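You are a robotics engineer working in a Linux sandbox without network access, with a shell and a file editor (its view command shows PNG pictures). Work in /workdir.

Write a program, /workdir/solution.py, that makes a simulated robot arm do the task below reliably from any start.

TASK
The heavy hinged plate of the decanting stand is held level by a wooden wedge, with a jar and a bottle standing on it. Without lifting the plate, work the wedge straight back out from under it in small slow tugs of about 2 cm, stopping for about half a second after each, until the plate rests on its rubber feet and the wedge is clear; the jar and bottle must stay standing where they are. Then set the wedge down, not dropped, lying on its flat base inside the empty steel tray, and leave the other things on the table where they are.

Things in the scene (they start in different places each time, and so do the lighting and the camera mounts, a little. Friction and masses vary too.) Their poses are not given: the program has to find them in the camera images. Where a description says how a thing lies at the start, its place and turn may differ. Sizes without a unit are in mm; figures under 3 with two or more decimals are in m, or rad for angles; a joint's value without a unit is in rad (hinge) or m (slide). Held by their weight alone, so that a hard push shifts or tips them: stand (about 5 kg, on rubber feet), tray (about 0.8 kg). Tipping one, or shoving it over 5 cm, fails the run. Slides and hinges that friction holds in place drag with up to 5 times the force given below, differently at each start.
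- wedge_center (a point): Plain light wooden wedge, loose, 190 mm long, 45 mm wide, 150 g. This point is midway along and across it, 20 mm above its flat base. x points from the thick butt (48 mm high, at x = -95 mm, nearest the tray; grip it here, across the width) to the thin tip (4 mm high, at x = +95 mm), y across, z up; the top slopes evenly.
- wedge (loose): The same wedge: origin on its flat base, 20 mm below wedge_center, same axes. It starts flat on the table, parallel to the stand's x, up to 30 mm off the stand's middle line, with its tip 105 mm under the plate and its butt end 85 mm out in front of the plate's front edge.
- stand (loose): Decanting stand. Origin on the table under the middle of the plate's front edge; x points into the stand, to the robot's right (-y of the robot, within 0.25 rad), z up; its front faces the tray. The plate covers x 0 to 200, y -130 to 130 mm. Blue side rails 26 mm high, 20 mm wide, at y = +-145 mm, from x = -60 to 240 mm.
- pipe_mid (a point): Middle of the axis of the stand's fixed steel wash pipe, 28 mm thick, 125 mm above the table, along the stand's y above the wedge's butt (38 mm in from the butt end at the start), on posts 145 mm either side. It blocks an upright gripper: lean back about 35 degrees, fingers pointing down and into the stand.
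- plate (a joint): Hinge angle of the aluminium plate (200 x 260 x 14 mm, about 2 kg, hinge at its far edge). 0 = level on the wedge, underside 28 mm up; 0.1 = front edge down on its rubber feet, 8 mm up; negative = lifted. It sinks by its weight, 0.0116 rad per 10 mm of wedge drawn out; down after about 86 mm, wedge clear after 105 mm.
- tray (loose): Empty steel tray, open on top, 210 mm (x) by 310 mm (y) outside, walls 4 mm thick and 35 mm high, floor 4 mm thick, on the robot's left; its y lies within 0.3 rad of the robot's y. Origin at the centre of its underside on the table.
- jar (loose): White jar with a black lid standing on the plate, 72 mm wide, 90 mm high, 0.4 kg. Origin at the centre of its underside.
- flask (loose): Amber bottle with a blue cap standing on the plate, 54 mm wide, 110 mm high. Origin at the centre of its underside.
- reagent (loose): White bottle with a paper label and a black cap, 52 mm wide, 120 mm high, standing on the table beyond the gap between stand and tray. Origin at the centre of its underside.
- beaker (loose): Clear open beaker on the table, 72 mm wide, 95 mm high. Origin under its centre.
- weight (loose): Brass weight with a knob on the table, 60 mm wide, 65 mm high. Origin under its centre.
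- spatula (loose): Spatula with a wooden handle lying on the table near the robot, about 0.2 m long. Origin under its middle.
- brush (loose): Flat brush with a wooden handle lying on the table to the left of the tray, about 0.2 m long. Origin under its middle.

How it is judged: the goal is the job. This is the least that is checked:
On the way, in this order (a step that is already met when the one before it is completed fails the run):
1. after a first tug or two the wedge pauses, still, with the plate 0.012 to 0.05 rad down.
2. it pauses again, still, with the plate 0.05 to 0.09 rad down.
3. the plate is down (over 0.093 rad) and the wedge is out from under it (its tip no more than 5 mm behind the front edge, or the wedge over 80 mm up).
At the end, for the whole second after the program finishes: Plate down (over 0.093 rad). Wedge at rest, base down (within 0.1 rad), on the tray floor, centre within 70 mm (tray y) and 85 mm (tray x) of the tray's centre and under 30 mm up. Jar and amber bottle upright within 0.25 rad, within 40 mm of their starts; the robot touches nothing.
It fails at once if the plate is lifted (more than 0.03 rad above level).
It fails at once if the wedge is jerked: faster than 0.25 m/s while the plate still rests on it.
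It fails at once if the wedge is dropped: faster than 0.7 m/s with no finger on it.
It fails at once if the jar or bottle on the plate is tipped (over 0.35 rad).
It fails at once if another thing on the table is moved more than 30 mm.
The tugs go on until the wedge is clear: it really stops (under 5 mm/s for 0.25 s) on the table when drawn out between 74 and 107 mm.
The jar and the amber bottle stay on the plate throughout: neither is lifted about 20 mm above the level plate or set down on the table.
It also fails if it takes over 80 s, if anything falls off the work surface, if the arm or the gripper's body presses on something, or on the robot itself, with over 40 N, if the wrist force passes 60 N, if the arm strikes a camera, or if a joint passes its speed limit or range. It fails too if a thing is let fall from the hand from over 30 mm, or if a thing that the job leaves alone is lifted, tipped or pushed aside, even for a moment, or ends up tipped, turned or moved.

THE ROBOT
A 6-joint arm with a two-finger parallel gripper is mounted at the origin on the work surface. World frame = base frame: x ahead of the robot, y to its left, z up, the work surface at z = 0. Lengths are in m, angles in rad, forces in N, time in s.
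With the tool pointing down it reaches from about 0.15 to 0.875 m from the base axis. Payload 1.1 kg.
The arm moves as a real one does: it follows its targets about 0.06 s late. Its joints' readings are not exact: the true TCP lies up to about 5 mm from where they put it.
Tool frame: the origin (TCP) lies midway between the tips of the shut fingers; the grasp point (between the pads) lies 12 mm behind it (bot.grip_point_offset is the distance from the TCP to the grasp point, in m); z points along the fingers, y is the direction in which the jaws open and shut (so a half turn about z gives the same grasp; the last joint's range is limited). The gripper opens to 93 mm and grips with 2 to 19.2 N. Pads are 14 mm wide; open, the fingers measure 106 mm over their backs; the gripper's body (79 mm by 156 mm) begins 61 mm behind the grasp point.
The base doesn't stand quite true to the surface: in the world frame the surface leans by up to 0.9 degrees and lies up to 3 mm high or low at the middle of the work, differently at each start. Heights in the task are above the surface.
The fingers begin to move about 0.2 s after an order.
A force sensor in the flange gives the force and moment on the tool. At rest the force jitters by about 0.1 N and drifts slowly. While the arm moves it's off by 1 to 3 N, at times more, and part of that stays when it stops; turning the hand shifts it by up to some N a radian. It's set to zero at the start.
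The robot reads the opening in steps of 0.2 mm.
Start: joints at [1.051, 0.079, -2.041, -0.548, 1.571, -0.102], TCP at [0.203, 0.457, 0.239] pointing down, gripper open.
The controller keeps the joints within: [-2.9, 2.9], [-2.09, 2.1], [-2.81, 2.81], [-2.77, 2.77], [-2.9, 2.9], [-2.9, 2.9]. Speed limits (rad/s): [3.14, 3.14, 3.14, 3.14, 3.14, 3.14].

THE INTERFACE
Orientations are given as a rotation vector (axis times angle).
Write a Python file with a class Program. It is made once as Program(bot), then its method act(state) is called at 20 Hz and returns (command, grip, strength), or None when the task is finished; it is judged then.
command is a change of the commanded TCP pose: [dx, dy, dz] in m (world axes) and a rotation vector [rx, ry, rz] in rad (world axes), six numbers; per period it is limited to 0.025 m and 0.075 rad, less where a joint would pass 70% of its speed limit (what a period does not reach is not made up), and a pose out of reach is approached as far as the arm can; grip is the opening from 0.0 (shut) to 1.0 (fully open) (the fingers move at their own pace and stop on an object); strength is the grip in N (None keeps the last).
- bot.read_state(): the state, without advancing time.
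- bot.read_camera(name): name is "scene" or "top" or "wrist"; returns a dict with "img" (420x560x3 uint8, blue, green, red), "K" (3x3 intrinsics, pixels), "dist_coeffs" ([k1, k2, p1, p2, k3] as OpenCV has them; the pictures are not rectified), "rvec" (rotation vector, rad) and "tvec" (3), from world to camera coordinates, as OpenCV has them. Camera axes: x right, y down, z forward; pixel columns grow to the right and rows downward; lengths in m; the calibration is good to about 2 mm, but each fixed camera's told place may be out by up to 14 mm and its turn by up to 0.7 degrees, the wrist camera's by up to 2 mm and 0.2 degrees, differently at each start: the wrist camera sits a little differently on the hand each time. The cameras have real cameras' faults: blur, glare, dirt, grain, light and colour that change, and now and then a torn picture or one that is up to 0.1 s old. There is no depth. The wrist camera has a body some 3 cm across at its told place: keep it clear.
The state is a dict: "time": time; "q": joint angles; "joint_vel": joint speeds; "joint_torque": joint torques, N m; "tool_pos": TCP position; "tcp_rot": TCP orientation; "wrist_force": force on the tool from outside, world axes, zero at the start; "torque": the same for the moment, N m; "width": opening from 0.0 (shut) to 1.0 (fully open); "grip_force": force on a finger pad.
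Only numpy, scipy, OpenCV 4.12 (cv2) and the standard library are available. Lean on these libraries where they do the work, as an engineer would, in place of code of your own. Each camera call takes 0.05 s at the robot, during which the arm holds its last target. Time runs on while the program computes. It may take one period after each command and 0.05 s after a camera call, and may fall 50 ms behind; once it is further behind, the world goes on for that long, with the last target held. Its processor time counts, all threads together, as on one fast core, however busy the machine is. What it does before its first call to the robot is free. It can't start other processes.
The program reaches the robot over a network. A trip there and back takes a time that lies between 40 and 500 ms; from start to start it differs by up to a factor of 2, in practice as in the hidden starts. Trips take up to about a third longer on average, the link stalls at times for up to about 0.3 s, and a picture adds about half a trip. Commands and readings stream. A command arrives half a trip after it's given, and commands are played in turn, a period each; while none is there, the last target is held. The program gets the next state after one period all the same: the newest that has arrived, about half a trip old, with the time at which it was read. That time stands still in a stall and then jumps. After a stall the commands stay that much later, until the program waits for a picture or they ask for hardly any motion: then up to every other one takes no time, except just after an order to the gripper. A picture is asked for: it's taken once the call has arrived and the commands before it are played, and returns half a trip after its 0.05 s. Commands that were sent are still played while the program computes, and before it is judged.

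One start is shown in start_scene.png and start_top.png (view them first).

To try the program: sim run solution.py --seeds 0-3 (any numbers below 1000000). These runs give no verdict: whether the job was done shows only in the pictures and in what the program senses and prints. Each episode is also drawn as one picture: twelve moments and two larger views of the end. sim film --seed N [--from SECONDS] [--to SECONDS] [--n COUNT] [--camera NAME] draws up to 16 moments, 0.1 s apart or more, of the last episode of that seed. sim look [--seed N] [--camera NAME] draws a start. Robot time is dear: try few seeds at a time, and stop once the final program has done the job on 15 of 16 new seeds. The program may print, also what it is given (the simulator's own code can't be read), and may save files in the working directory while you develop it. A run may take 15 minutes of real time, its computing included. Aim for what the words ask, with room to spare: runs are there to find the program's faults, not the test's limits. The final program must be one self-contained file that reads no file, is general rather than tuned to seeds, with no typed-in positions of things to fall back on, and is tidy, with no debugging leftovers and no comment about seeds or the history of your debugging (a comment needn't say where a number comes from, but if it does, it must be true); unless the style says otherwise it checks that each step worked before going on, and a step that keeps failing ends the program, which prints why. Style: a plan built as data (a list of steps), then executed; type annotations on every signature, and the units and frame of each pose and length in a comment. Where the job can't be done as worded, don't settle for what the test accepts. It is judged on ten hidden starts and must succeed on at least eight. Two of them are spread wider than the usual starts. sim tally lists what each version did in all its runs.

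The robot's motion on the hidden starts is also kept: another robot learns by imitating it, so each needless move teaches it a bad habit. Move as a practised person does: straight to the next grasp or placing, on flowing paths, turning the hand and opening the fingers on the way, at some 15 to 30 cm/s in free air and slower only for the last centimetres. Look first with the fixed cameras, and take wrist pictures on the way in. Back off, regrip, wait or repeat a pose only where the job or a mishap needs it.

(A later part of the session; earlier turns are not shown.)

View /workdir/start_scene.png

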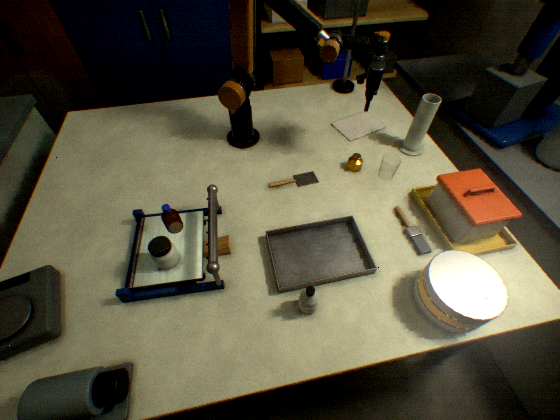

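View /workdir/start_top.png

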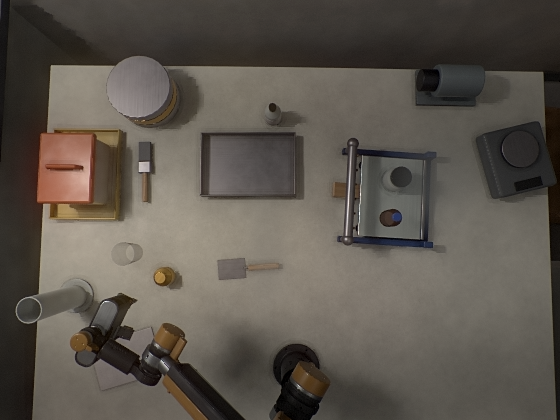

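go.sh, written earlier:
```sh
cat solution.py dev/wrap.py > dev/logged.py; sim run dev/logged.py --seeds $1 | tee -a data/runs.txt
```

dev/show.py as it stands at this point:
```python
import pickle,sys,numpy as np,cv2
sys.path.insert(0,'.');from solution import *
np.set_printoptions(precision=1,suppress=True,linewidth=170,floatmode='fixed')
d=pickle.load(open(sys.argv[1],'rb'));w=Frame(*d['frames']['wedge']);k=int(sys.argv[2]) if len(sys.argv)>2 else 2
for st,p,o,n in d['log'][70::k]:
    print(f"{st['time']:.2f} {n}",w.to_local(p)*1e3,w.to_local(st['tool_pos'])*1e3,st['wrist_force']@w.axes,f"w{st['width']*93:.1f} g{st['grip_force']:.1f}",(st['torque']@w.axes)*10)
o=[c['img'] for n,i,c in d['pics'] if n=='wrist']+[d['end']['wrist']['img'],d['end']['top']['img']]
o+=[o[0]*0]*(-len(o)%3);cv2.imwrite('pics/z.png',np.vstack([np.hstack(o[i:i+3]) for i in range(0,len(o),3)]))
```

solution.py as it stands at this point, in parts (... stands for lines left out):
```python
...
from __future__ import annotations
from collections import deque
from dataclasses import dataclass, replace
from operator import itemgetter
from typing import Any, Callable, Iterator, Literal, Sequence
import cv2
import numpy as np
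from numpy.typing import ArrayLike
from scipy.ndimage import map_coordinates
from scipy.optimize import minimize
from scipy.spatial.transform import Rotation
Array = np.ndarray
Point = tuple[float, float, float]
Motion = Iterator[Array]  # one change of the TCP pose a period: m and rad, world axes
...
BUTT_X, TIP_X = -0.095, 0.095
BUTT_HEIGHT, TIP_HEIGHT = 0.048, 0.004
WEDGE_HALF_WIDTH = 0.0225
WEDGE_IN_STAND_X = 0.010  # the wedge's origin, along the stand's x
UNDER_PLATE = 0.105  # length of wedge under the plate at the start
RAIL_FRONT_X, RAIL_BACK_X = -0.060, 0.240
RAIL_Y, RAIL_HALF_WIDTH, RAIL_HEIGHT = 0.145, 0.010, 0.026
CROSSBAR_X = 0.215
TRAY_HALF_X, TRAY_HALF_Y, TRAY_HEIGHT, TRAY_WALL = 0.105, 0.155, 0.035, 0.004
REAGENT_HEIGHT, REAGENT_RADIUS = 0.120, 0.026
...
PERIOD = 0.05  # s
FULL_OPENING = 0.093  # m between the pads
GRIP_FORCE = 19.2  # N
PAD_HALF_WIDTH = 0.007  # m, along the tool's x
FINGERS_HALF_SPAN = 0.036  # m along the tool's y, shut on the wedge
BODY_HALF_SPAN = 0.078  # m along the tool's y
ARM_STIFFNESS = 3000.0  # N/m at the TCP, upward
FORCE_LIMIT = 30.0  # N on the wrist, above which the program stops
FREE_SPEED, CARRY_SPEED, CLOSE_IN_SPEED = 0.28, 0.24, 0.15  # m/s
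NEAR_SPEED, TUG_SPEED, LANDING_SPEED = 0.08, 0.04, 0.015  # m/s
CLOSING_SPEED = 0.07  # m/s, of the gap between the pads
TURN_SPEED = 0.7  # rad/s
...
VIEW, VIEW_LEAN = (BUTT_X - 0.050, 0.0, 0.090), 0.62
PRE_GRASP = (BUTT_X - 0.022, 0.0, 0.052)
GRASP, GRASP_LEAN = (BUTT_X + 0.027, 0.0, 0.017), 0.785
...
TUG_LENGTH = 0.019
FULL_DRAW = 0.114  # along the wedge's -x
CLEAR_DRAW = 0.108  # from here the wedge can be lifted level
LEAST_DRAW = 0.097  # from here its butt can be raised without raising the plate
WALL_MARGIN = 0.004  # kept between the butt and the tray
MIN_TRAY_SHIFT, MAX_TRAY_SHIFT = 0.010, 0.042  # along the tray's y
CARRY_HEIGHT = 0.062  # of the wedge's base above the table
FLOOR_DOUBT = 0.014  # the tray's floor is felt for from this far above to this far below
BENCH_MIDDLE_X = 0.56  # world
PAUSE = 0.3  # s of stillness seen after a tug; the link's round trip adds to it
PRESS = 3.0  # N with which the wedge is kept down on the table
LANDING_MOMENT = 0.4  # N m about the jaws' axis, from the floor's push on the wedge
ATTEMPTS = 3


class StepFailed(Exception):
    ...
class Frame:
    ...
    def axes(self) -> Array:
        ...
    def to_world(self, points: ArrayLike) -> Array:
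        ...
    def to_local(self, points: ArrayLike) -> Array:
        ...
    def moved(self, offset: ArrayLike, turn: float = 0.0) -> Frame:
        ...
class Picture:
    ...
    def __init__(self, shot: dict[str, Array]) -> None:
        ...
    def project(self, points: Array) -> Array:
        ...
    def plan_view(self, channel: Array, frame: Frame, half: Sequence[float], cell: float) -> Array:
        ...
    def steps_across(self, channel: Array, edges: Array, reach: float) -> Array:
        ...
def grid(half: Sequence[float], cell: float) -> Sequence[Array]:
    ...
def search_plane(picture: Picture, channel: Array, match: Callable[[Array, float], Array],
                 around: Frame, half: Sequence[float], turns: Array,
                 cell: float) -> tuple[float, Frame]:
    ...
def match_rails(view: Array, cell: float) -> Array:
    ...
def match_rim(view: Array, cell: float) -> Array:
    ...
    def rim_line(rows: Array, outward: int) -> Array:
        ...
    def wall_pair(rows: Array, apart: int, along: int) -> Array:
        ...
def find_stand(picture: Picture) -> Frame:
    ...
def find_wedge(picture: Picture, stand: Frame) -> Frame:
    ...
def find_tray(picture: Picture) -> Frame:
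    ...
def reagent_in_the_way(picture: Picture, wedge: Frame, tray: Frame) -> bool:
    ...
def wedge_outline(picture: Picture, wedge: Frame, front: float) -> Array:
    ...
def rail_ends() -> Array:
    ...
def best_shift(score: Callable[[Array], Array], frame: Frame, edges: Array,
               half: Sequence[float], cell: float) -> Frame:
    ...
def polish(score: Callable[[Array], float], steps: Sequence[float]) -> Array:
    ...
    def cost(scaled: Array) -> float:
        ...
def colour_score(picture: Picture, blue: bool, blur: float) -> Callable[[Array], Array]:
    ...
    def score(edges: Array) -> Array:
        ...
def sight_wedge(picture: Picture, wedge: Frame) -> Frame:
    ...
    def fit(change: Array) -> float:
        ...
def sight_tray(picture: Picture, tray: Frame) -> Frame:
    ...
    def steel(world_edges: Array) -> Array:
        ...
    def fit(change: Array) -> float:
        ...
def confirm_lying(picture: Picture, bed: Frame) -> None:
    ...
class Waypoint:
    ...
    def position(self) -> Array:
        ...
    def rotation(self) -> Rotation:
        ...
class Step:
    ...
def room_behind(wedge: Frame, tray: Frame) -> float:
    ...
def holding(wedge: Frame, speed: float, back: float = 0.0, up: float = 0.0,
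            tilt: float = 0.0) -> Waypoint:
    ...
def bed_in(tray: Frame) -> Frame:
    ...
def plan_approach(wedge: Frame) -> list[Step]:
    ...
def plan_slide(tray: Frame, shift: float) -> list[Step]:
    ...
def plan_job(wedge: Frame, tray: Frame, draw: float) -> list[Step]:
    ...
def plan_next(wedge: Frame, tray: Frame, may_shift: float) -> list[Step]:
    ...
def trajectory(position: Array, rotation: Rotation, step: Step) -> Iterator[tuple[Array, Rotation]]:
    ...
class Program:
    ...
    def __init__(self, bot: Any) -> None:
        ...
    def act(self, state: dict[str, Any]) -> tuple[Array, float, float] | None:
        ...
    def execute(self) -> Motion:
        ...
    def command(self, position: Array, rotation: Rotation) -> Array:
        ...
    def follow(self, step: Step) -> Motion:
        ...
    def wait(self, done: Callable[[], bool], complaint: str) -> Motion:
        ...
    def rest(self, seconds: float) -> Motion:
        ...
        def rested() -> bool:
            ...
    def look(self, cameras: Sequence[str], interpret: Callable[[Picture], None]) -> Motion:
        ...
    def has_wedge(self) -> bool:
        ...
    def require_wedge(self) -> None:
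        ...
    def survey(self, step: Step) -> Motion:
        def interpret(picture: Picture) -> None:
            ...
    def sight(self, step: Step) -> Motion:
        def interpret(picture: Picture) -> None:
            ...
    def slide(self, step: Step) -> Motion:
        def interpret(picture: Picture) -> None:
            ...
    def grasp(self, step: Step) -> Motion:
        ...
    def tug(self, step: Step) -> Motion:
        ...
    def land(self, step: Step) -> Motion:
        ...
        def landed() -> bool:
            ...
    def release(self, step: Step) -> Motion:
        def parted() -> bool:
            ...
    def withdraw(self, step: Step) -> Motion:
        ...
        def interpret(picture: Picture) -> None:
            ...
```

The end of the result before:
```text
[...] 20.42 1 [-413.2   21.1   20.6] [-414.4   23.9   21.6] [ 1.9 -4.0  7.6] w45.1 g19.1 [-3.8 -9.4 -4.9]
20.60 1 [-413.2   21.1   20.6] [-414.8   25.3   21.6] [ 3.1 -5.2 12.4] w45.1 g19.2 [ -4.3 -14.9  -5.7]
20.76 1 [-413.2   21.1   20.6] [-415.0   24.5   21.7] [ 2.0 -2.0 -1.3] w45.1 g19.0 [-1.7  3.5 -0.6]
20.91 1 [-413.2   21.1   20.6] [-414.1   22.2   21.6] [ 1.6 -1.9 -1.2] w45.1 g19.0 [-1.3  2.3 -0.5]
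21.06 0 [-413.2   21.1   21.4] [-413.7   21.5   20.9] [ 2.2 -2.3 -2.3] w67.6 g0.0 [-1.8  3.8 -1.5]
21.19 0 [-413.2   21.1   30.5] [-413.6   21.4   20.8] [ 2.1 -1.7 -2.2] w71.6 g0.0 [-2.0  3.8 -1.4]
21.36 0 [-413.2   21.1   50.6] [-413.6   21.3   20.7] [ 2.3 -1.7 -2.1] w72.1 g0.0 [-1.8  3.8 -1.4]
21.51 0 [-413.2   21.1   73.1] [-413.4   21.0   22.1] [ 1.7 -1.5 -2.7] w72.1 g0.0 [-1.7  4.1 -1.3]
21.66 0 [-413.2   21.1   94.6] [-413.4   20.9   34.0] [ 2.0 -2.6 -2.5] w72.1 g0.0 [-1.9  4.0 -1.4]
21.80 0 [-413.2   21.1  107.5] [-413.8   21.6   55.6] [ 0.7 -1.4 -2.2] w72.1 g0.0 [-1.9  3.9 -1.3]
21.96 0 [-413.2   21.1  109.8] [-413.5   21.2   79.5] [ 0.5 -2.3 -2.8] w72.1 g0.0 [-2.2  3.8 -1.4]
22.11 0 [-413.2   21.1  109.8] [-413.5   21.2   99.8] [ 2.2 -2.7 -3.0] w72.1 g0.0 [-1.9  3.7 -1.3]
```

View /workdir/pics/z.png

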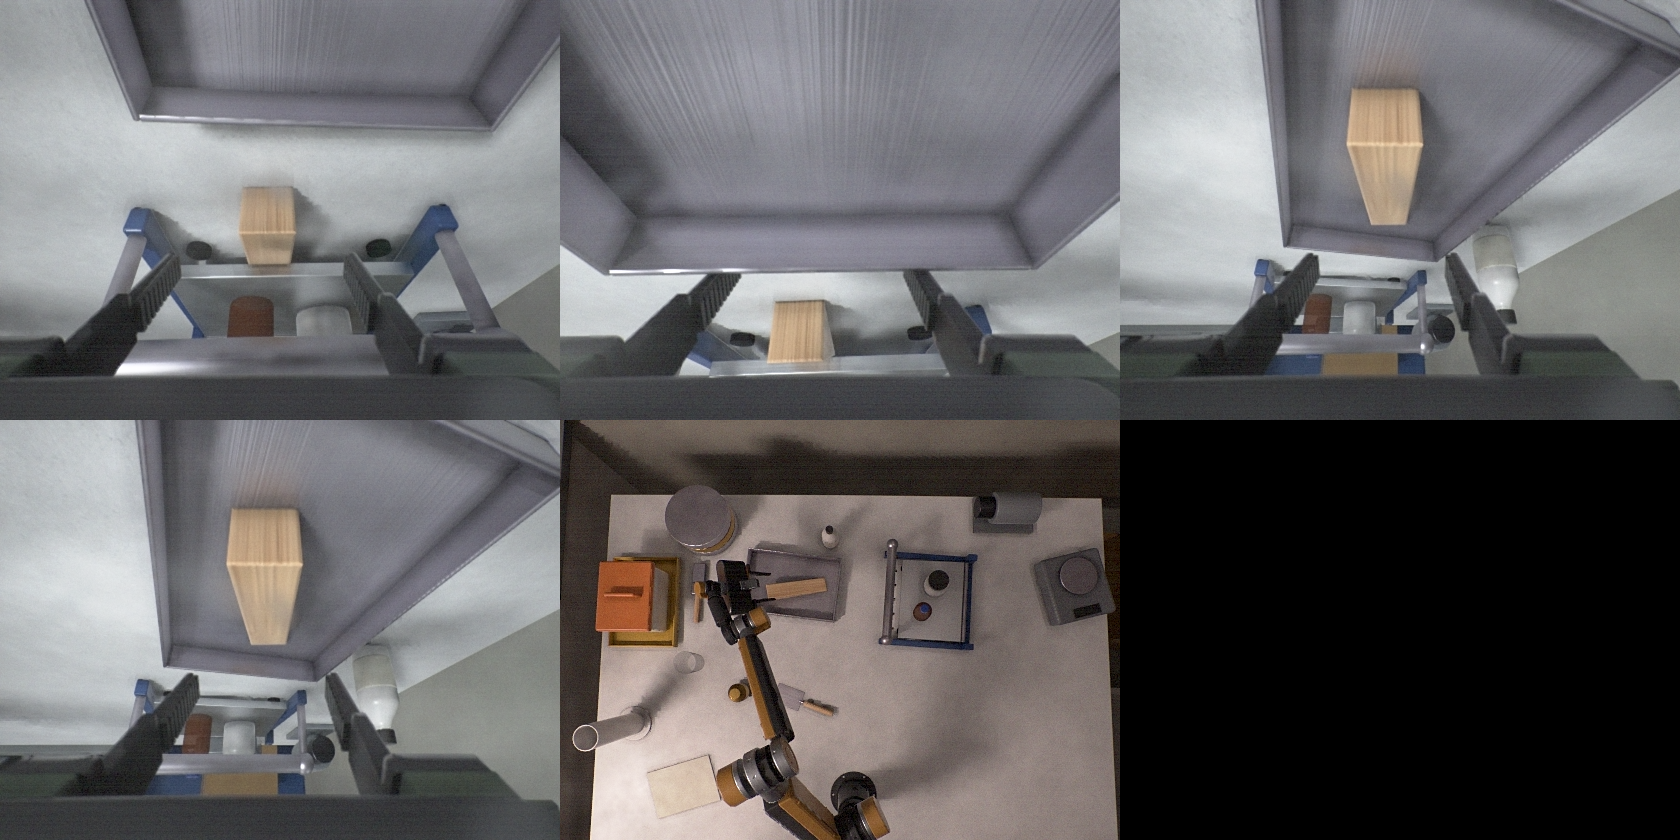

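```bash
cd /workdir; sed -i 's/^PAUSE = 0.3 /PAUSE = 0.2 /' solution.py
cat > dev/summ.py <<'E'
import pickle,sys,re,numpy as np,cv2
sys.path.insert(0,'.');from solution import *
import solution as S
np.set_printoptions(precision=2,suppress=True,linewidth=170)
txt=open('data/runs.txt').read();runs=re.findall(r'seed (\d+): (.*?)\n.*?(/workdir/data/run_\d+.pkl)',txt,re.S)[-int(sys.argv[1]):];o=[]
for seed,head,f in runs:
    d=pickle.load(open(f,'rb'))
    if len(d['log'])<100: print(seed,'short');continue
    w=Frame(*d['frames']['wedge']);tr=Frame(*d['frames']['tray'])
    T=np.array([l[0]['time'] for l in d['log']]);T,i=np.unique(T,return_index=True);Lg=[d['log'][k] for k in i]
    P=w.to_local(np.array([l[0]['tool_pos'] for l in Lg]));F=np.array([l[0]['wrist_force'] for l in Lg])@w.axes;G=np.array([l[0]['grip_force'] for l in Lg])>5
    t=np.arange(T[G][0],T[G][-1],.05);Q=np.c_[[np.interp(t,T,c) for c in P.T]].T;still=np.r_[np.linalg.norm(np.diff(Q,axis=0),axis=1)/.05<.005,False]
    e=np.flatnonzero(np.diff(np.r_[0,still,0]));ps=[(round((GRASP[0]-Q[a,0])*1e3),round((b-a)*.05,2)) for a,b in zip(e[::2],e[1::2]) if b-a>3 and Q[a,0]>-.19]
    tug=G&(P[:,0]>-.183)&(P[:,2]<.025);F0=F[np.argmax(G)-3]
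    land=Q[-1,2]-GRASP[2]+w.origin[2]-tr.origin[2]-.004
    wp=[Picture(c) for n,k,c in d['pics'] if n=='wrist'];p0=Picture(d['pics'][0][2]);w0=find_wedge(p0,find_stand(p0))
    sc=colour_score(wp[0],False,2.5)(w.to_world(wedge_outline(wp[0],w,-.01)))
    bed=bed_in(tr).moved([0,0,land]);wood=colour_score(wp[-1],False,2.5);ol=wedge_outline(wp[-1],bed,TIP_X);b2=best_shift(wood,bed,ol,(.012,.009),.001)
    x=''
    if len(wp)>2:
        t0=find_tray(p0);t0=sight_tray(wp[0],w.moved(w0.to_local(t0.origin),t0.yaw-w0.yaw));x=f'room {room_behind(w,t0)*1e3:.0f}->{room_behind(w,tr)*1e3:.0f} shift {t0.to_local(tr.origin)*1e3} {tr.yaw-t0.yaw:.3f}'
    print(seed,f'T{T[-1]:.1f} pics {len(d["pics"])} toperr {w0.to_local(w.origin)*1e3} {w.yaw-w0.yaw:.3f} score {sc:.2f} final {wood(b2.to_world(ol)):.2f} off {bed.to_local(b2.origin)[:2]*1e3} land {land*1e3:.1f} Ftug {abs(F[tug]-F0).max(0)}\n    ',ps,x)
    a=d['pics'][0][2]['img'];b=d['end']['top']['img'];nz=lambda im:np.clip(im*(150/np.median(im[100:300,140:420],axis=(0,1))),0,255).astype('u1')
    m=nz(b).copy();m[...,2]=nz(a)[...,2]
    row=np.hstack([nz(b)[70:320,70:470],m[70:320,70:470],cv2.resize(d['end']['wrist']['img'],(333,250))[::-1,::-1],cv2.resize(wp[0].shot['img'],(333,250))[::-1,::-1]]).copy();cv2.putText(row,seed,(2,20),0,.7,(0,255,255),2);o.append(row)
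cv2.imwrite('pics/z.png',np.vstack(o))
E
sh dev/go.sh 1; sh dev/go.sh 76; python3 dev/summ.py 3; python3 dev/show.py $(ls -t data/run_*|sed -n 2p) 2 | awk '$2==2 || $2==3' | head -40;python3 dev/summ.py 3 >/dev/null
```

View /workdir/pics/z.png

```text
seed 1: ran (24.21 s, 0.23 s of it while the program computed)
  peaks (forces smoothed over 0.04 s; joint_speed as a share of its limit): {'wrist_N': 11.73, 'joint_speed': 0.27}
  printed:
    The wedge is out and lies in the tray.
    /workdir/data/run_22598580.pkl
seed 1 drawn, picture: /workdir/pics/film_7_1.png
1 run
seed 76: ran (20.95 s, 0.26 s of it while the program computed)
  peaks (forces smoothed over 0.04 s; joint_speed as a share of its limit): {'wrist_N': 15.29, 'joint_speed': 0.28}
  printed:
    The wedge is out and lies in the tray.
    /workdir/data/run_22600285.pkl
seed 76 drawn, picture: /workdir/pics/film_8_76.png
1 run
6 T22.1 pics 4 toperr [-12.95   1.96  -0.78] 0.009 score 0.37 final 0.50 off [-4.  2.] land 0.7 Ftug [6.01 4.46 5.22]
     [(1, np.float64(0.4)), (20, np.float64(0.7)), (39, np.float64(0.65)), (57, np.float64(0.6)), (77, np.float64(0.6)), (96, np.float64(0.7)), (115, np.float64(0.75))] room 83->121 shift [-1.52 38.79  0.  ] 0.006
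1 T21.6 pics 4 toperr [19.11  5.2  -1.95] 0.018 score 0.45 final 0.54 off [-4. -0.] land -1.3 Ftug [6.09 1.75 6.39]
     [(0, np.float64(0.4)), (20, np.float64(0.65)), (38, np.float64(0.6)), (57, np.float64(0.5)), (77, np.float64(0.6)), (96, np.float64(0.65)), (115, np.float64(0.6))] room 68->115 shift [ 7.82 44.89  0.  ] 0.002
76 T18.7 pics 3 toperr [ 7.43 -7.69  1.87] -0.001 score 0.47 final 0.61 off [-4. -0.] land -2.8 Ftug [4.97 1.21 6.51]
     [(0, np.float64(0.3)), (19, np.float64(0.7)), (38, np.float64(0.55)), (57, np.float64(0.45)), (77, np.float64(0.5)), (96, np.float64(0.5)), (115, np.float64(0.5))] 
15.26 3 [-163.8   -0.0   17.1] [-163.9    0.4   17.9] [-4.8  1.7  4.1] w44.9 g19.1 [-1.6 -1.0 -0.5]
15.37 3 [-167.0   -0.0   17.1] [-163.9    0.4   17.9] [-4.7  1.3  4.5] w44.9 g19.1 [-2.0 -1.1 -0.9]
15.43 3 [-171.0   -0.0   17.1] [-163.9    0.4   17.9] [-4.7  1.6  4.3] w44.9 g19.1 [-2.0 -0.9 -0.9]
15.53 3 [-175.0    0.0   17.1] [-163.9    0.4   17.9] [-5.2  1.3  4.2] w44.9 g19.1 [-2.2 -0.8 -0.8]
15.67 3 [-178.9   -0.0   17.1] [-164.5    0.5   17.9] [-3.4  2.0  4.3] w44.9 g19.0 [-0.5 -2.8  0.5]
15.76 3 [-181.5   -0.0   17.2] [-167.7    0.4   17.9] [-4.2  2.5  3.7] w44.9 g19.0 [-0.6 -2.1  0.4]
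15.84 3 [-182.0   -0.0   17.2] [-171.5    0.4   17.9] [-3.3  2.1  3.9] w44.9 g19.0 [-0.5 -2.1  0.5]
15.91 3 [-182.0   -0.0   17.2] [-174.4    0.4   17.9] [-4.2  2.4  3.9] w44.9 g19.0 [-0.6 -1.9  0.4]
16.07 3 [-182.0   -0.0   17.2] [-180.8    0.5   17.9] [-3.8  1.9  3.5] w44.9 g19.0 [-0.5 -1.6  0.3]
16.17 3 [-182.0   -0.0   17.2] [-182.6    0.5   17.9] [-4.0  2.6  4.0] w44.9 g19.0 [-0.5 -1.4  0.4]
16.27 3 [-182.0   -0.0   17.2] [-182.8    0.5   17.9] [-4.0  2.0  4.1] w44.9 g19.0 [-0.6 -1.6  0.4]
16.34 3 [-182.0   -0.0   17.2] [-182.8    0.5   17.9] [-3.7  2.3  3.9] w44.9 g19.0 [-0.7 -1.5  0.2]
16.47 2 [-182.0    0.0   18.0] [-182.8    0.5   17.9] [-3.9  2.4  4.2] w44.9 g19.0 [-0.6 -1.6  0.3]
16.56 2 [-182.0    0.0   22.6] [-182.8    0.5   17.9] [-3.9  2.2  3.5] w44.9 g19.0 [-0.8 -1.5  0.3]
16.63 2 [-182.0    0.0   33.0] [-182.8    0.5   17.9] [-3.8  2.4  3.8] w44.9 g19.0 [-0.6 -1.6  0.4]
16.77 2 [-182.0    0.0   47.2] [-182.8    0.4   18.0] [-3.9  2.5  2.7] w44.9 g18.9 [ 0.1 -0.0  1.0]
16.86 2 [-182.8    0.6   61.5] [-183.3    0.1   18.9] [-5.0  2.6 -1.7] w44.9 g18.9 [ 0.5  6.1 -0.0]
16.96 2 [-188.1    4.3   72.6] [-183.3   -0.3   25.8] [-4.8  2.6 -0.9] w44.9 g18.9 [ 0.1  7.1 -0.0]
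17.02 2 [-200.6   13.1   78.3] [-183.3   -0.1   34.2] [-5.3  2.4 -1.0] w44.9 g18.9 [ 0.3  6.7 -0.1]
17.17 2 [-218.6   25.9   79.8] [-183.2    0.6   55.8] [-5.5  2.7 -1.0] w44.9 g18.9 [ 0.4  6.5 -0.1]
17.27 2 [-238.2   39.7   80.3] [-185.2    1.7   68.7] [-3.7  1.5 -1.5] w44.9 g18.9 [ 0.0  6.1 -0.4]
17.31 2 [-257.8   53.5   80.7] [-187.9    3.5   72.8] [-4.0  2.3 -1.8] w44.9 g18.9 [ 0.0  5.8 -0.5]
17.46 2 [-277.4   67.4   81.0] [-208.5   18.4   80.6] [-4.3  2.3  0.1] w44.9 g18.9 [ 0.3  6.4 -0.0]
17.52 2 [-297.0   81.2   81.4] [-218.5   25.9   82.2] [-4.8  3.1 -0.5] w44.9 g18.9 [0.6 5.9 0.2]
17.65 2 [-316.6   95.0   81.8] [-242.7   42.6   82.4] [-4.3  1.3 -1.1] w44.9 g18.9 [ 0.4  6.6 -0.0]
17.76 2 [-336.2  108.9   82.2] [-264.2   57.8   82.9] [-5.1  2.1 -0.6] w44.9 g18.9 [ 0.5  6.6 -0.1]
17.85 2 [-355.5  122.5   82.4] [-282.2   70.5   83.2] [-4.7  3.2 -0.7] w44.9 g18.9 [ 0.6  6.6 -0.0]
17.94 2 [-371.8  134.0   80.7] [-300.1   83.2   83.6] [-5.0  3.6 -1.1] w44.9 g18.9 [0.7 6.6 0.2]
18.05 2 [-381.1  140.6   74.6] [-321.3   98.2   84.1] [-5.2  3.0 -0.7] w44.9 g18.9 [0.7 6.6 0.1]
18.17 2 [-383.9  142.6   64.3] [-344.1  114.3   84.6] [-5.0  1.7 -0.6] w44.9 g18.9 [ 0.7  6.5 -0.0]
18.26 2 [-384.1  142.7   52.6] [-361.3  126.6   84.5] [-5.2  3.7 -0.1] w44.9 g18.9 [1.0 6.7 0.2]
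18.37 2 [-384.1  142.7   42.4] [-376.9  137.7   81.4] [-5.0  3.4 -0.4] w44.9 g18.9 [1.1 6.5 0.3]
18.47 2 [-384.1  142.7   35.9] [-383.5  142.2   73.2] [-5.2  2.9  0.7] w44.9 g18.9 [1.3 6.5 0.4]
18.54 2 [-384.1  142.7   32.9] [-384.3  142.6   64.1] [-5.0  1.8  0.3] w44.9 g18.9 [ 1.1  6.6 -0.0]
18.67 2 [-384.1  142.7   31.3] [-384.3  142.6   49.0] [-4.3  2.7 -0.9] w44.9 g18.9 [ 0.8  6.7 -0.0]
18.76 2 [-384.1  142.7   29.8] [-384.3  142.4   40.0] [-4.6  2.5 -0.6] w44.9 g18.9 [1.0 6.7 0.2]
18.85 2 [-384.1  142.7   28.3] [-384.2  142.3   34.7] [-5.1  3.1 -0.5] w44.9 g18.9 [0.9 6.8 0.2]
18.92 2 [-384.1  142.7   26.8] [-384.2  142.4   33.0] [-4.4  2.2 -0.7] w44.9 g18.9 [0.9 6.7 0.1]
19.07 2 [-384.1  142.7   25.3] [-384.3  143.2   31.8] [-4.4  2.3 -0.6] w44.9 g18.9 [0.9 6.6 0.0]
19.15 2 [-384.1  142.7   23.8] [-384.4  143.3   30.6] [-4.2  2.2 -1.1] w44.9 g18.9 [1.1 6.6 0.1]
```

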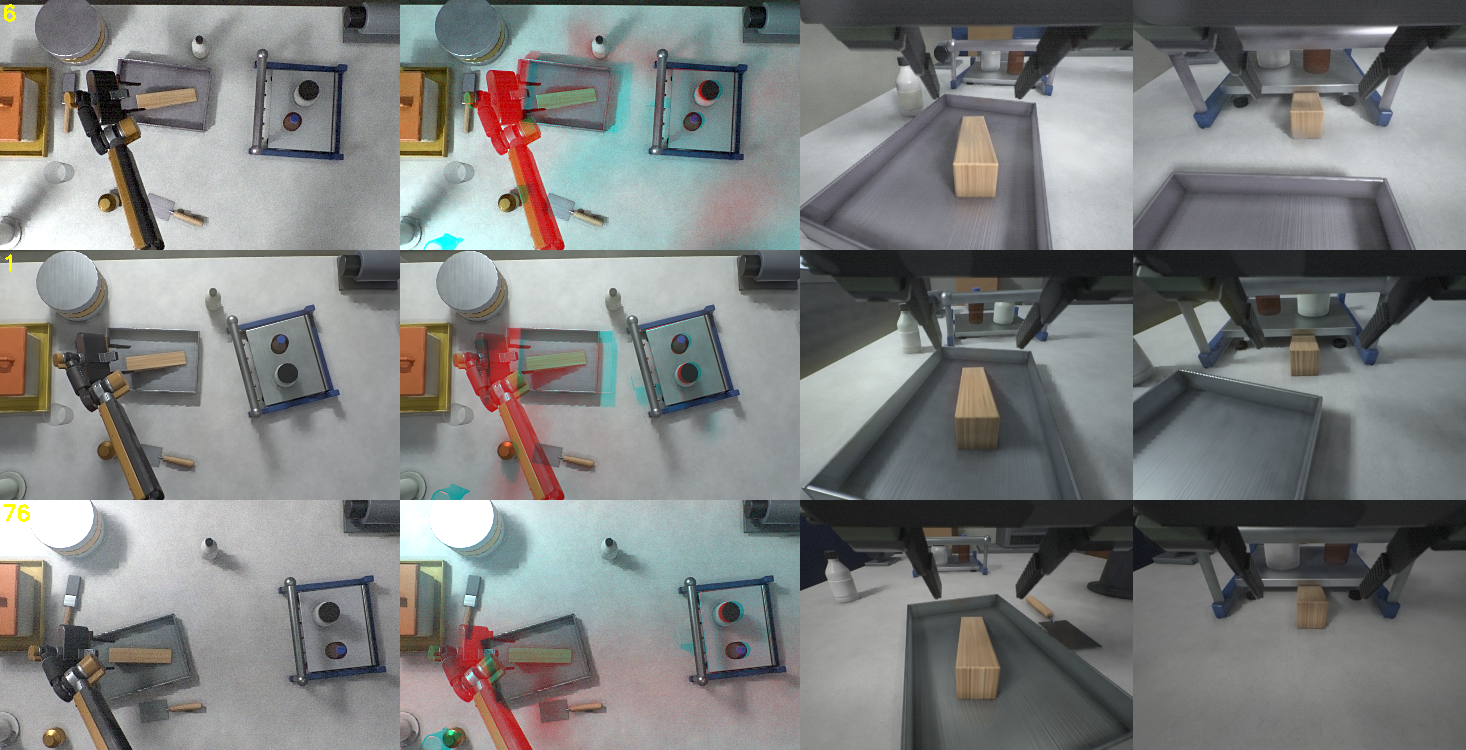

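```bash
cd /workdir; sim tally; cat > dev/t11.py <<'E'
import pickle,sys,re,numpy as np,cv2
sys.path.insert(0,'.');from solution import *
np.set_printoptions(precision=2,suppress=True,linewidth=170)
txt=open('data/runs.txt').read();runs=re.findall(r'seed (\d+): (.*?)\n.*?(/workdir/data/run_\d+.pkl)',txt,re.S)
for seed,h,f in runs[1:]:
    d=pickle.load(open(f,'rb'));tr=Frame(*d['frames']['tray']);w=Frame(*d['frames']['wedge']);wp=[(k,Picture(c)) for n,k,c in d['pics'] if n=='wrist']
    if len(wp)>2:
        Lg=d['log'][wp[0][0]:wp[1][0]+2];y=np.array([tr.to_local(l[0]['tool_pos'])[1] for l in Lg]);g=np.array([l[0]['torque']@tr.axes[:,0] for l in Lg])
        print(seed,'to go',((y[-1]-y)*1e3)[-32:-8].round(0),'\n',g[-32:-8],'\n end y',(y[-1]+.155)*1e3)
    p=wp[-1][1];k=[i for i,l in enumerate(d['log']) if l[0]['grip_force']>5][-1];pos=d['log'][k][0]['tool_pos'];b=bed_in(tr);b=b.moved(b.to_local(pos)-GRASP)
    wood=colour_score(p,False,1.);ol=wedge_outline(p,b,TIP_X)
    print(' final',polish(lambda c:float(wood(b.moved(c[:3],c[3]).to_world(ol))),[.003,.002,.003,.01])*1e3)
    p=wp[0][1];r=colour_score(p,False,2.5);x,y=grid((.08,.08),.004);sh=np.c_[x.ravel(),y.ravel(),0*x.ravel()];s=r(w.to_world(wedge_outline(p,w,-.01)+sh[:,None,None]));print(' peak',s.max(),'runner-up',s[np.linalg.norm(sh,axis=1)>.02].max())
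E
python3 dev/t11.py
```

```text
version 1, dev/grab.py: 1 runs, on seeds 0; peak wrist force 0 N, highest fall 0 mm, largest shift of a thing to be left alone 0 mm
version 2, dev/ex1.py: 2 runs, on seeds 6-7; peak wrist force 2 N, highest fall 0 mm, largest shift of a thing to be left alone 0 mm
version 3, dev/logged.py: 1 runs, on seeds 7; peak wrist force 14 N, highest fall 0 mm, largest shift of a thing to be left alone 15 mm
version 4, dev/burst.py: 1 runs, on seeds 9; peak wrist force 0 N, highest fall 0 mm, largest shift of a thing to be left alone 0 mm
version 5, dev/logged.py: 1 runs, on seeds 6; peak wrist force 16 N, highest fall 0 mm, largest shift of a thing to be left alone 17 mm
version 6, dev/logged.py: 2 runs, on seeds 1,76; peak wrist force 15 N, highest fall 0 mm, largest shift of a thing to be left alone 16 mm
The program as it stands hasn't run.
6 to go [35. 35. 35. 38. 40. 42. 43. 44. 44. 44. 43. 41. 39. 37. 36. 34. 30. 28. 27. 26. 23. 20. 18. 16.] 
 [0.34 0.36 0.35 0.32 0.32 0.33 0.32 0.33 0.36 0.32 0.32 0.32 0.33 0.11 0.15 0.14 0.13 0.15 0.12 0.14 0.14 0.14 0.14 0.14] 
 end y -22.66345700716188
 final [ -3.53  -1.24   0.22 -26.41]
 peak 0.3746371 runner-up 0.27592137
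1 to go [42. 44. 46. 47. 49. 50. 51. 50. 50. 47. 45. 43. 41. 38. 36. 34. 33. 30. 28. 27. 25. 22. 20. 18.] 
 [ 0.36  0.34  0.36  0.34  0.33  0.34  0.35  0.35  0.34 -0.06  0.18  0.13  0.15  0.15  0.14  0.15  0.13  0.14  0.15  0.14  0.1   0.08  0.09  0.06] 
 end y -22.764128252374338
 final [ -4.    -2.64   1.13 -17.79]
 peak 0.45019925 runner-up 0.355394
 final [-4.77 -0.65  2.2   1.56]
 peak 0.4812576 runner-up 0.3080788
```

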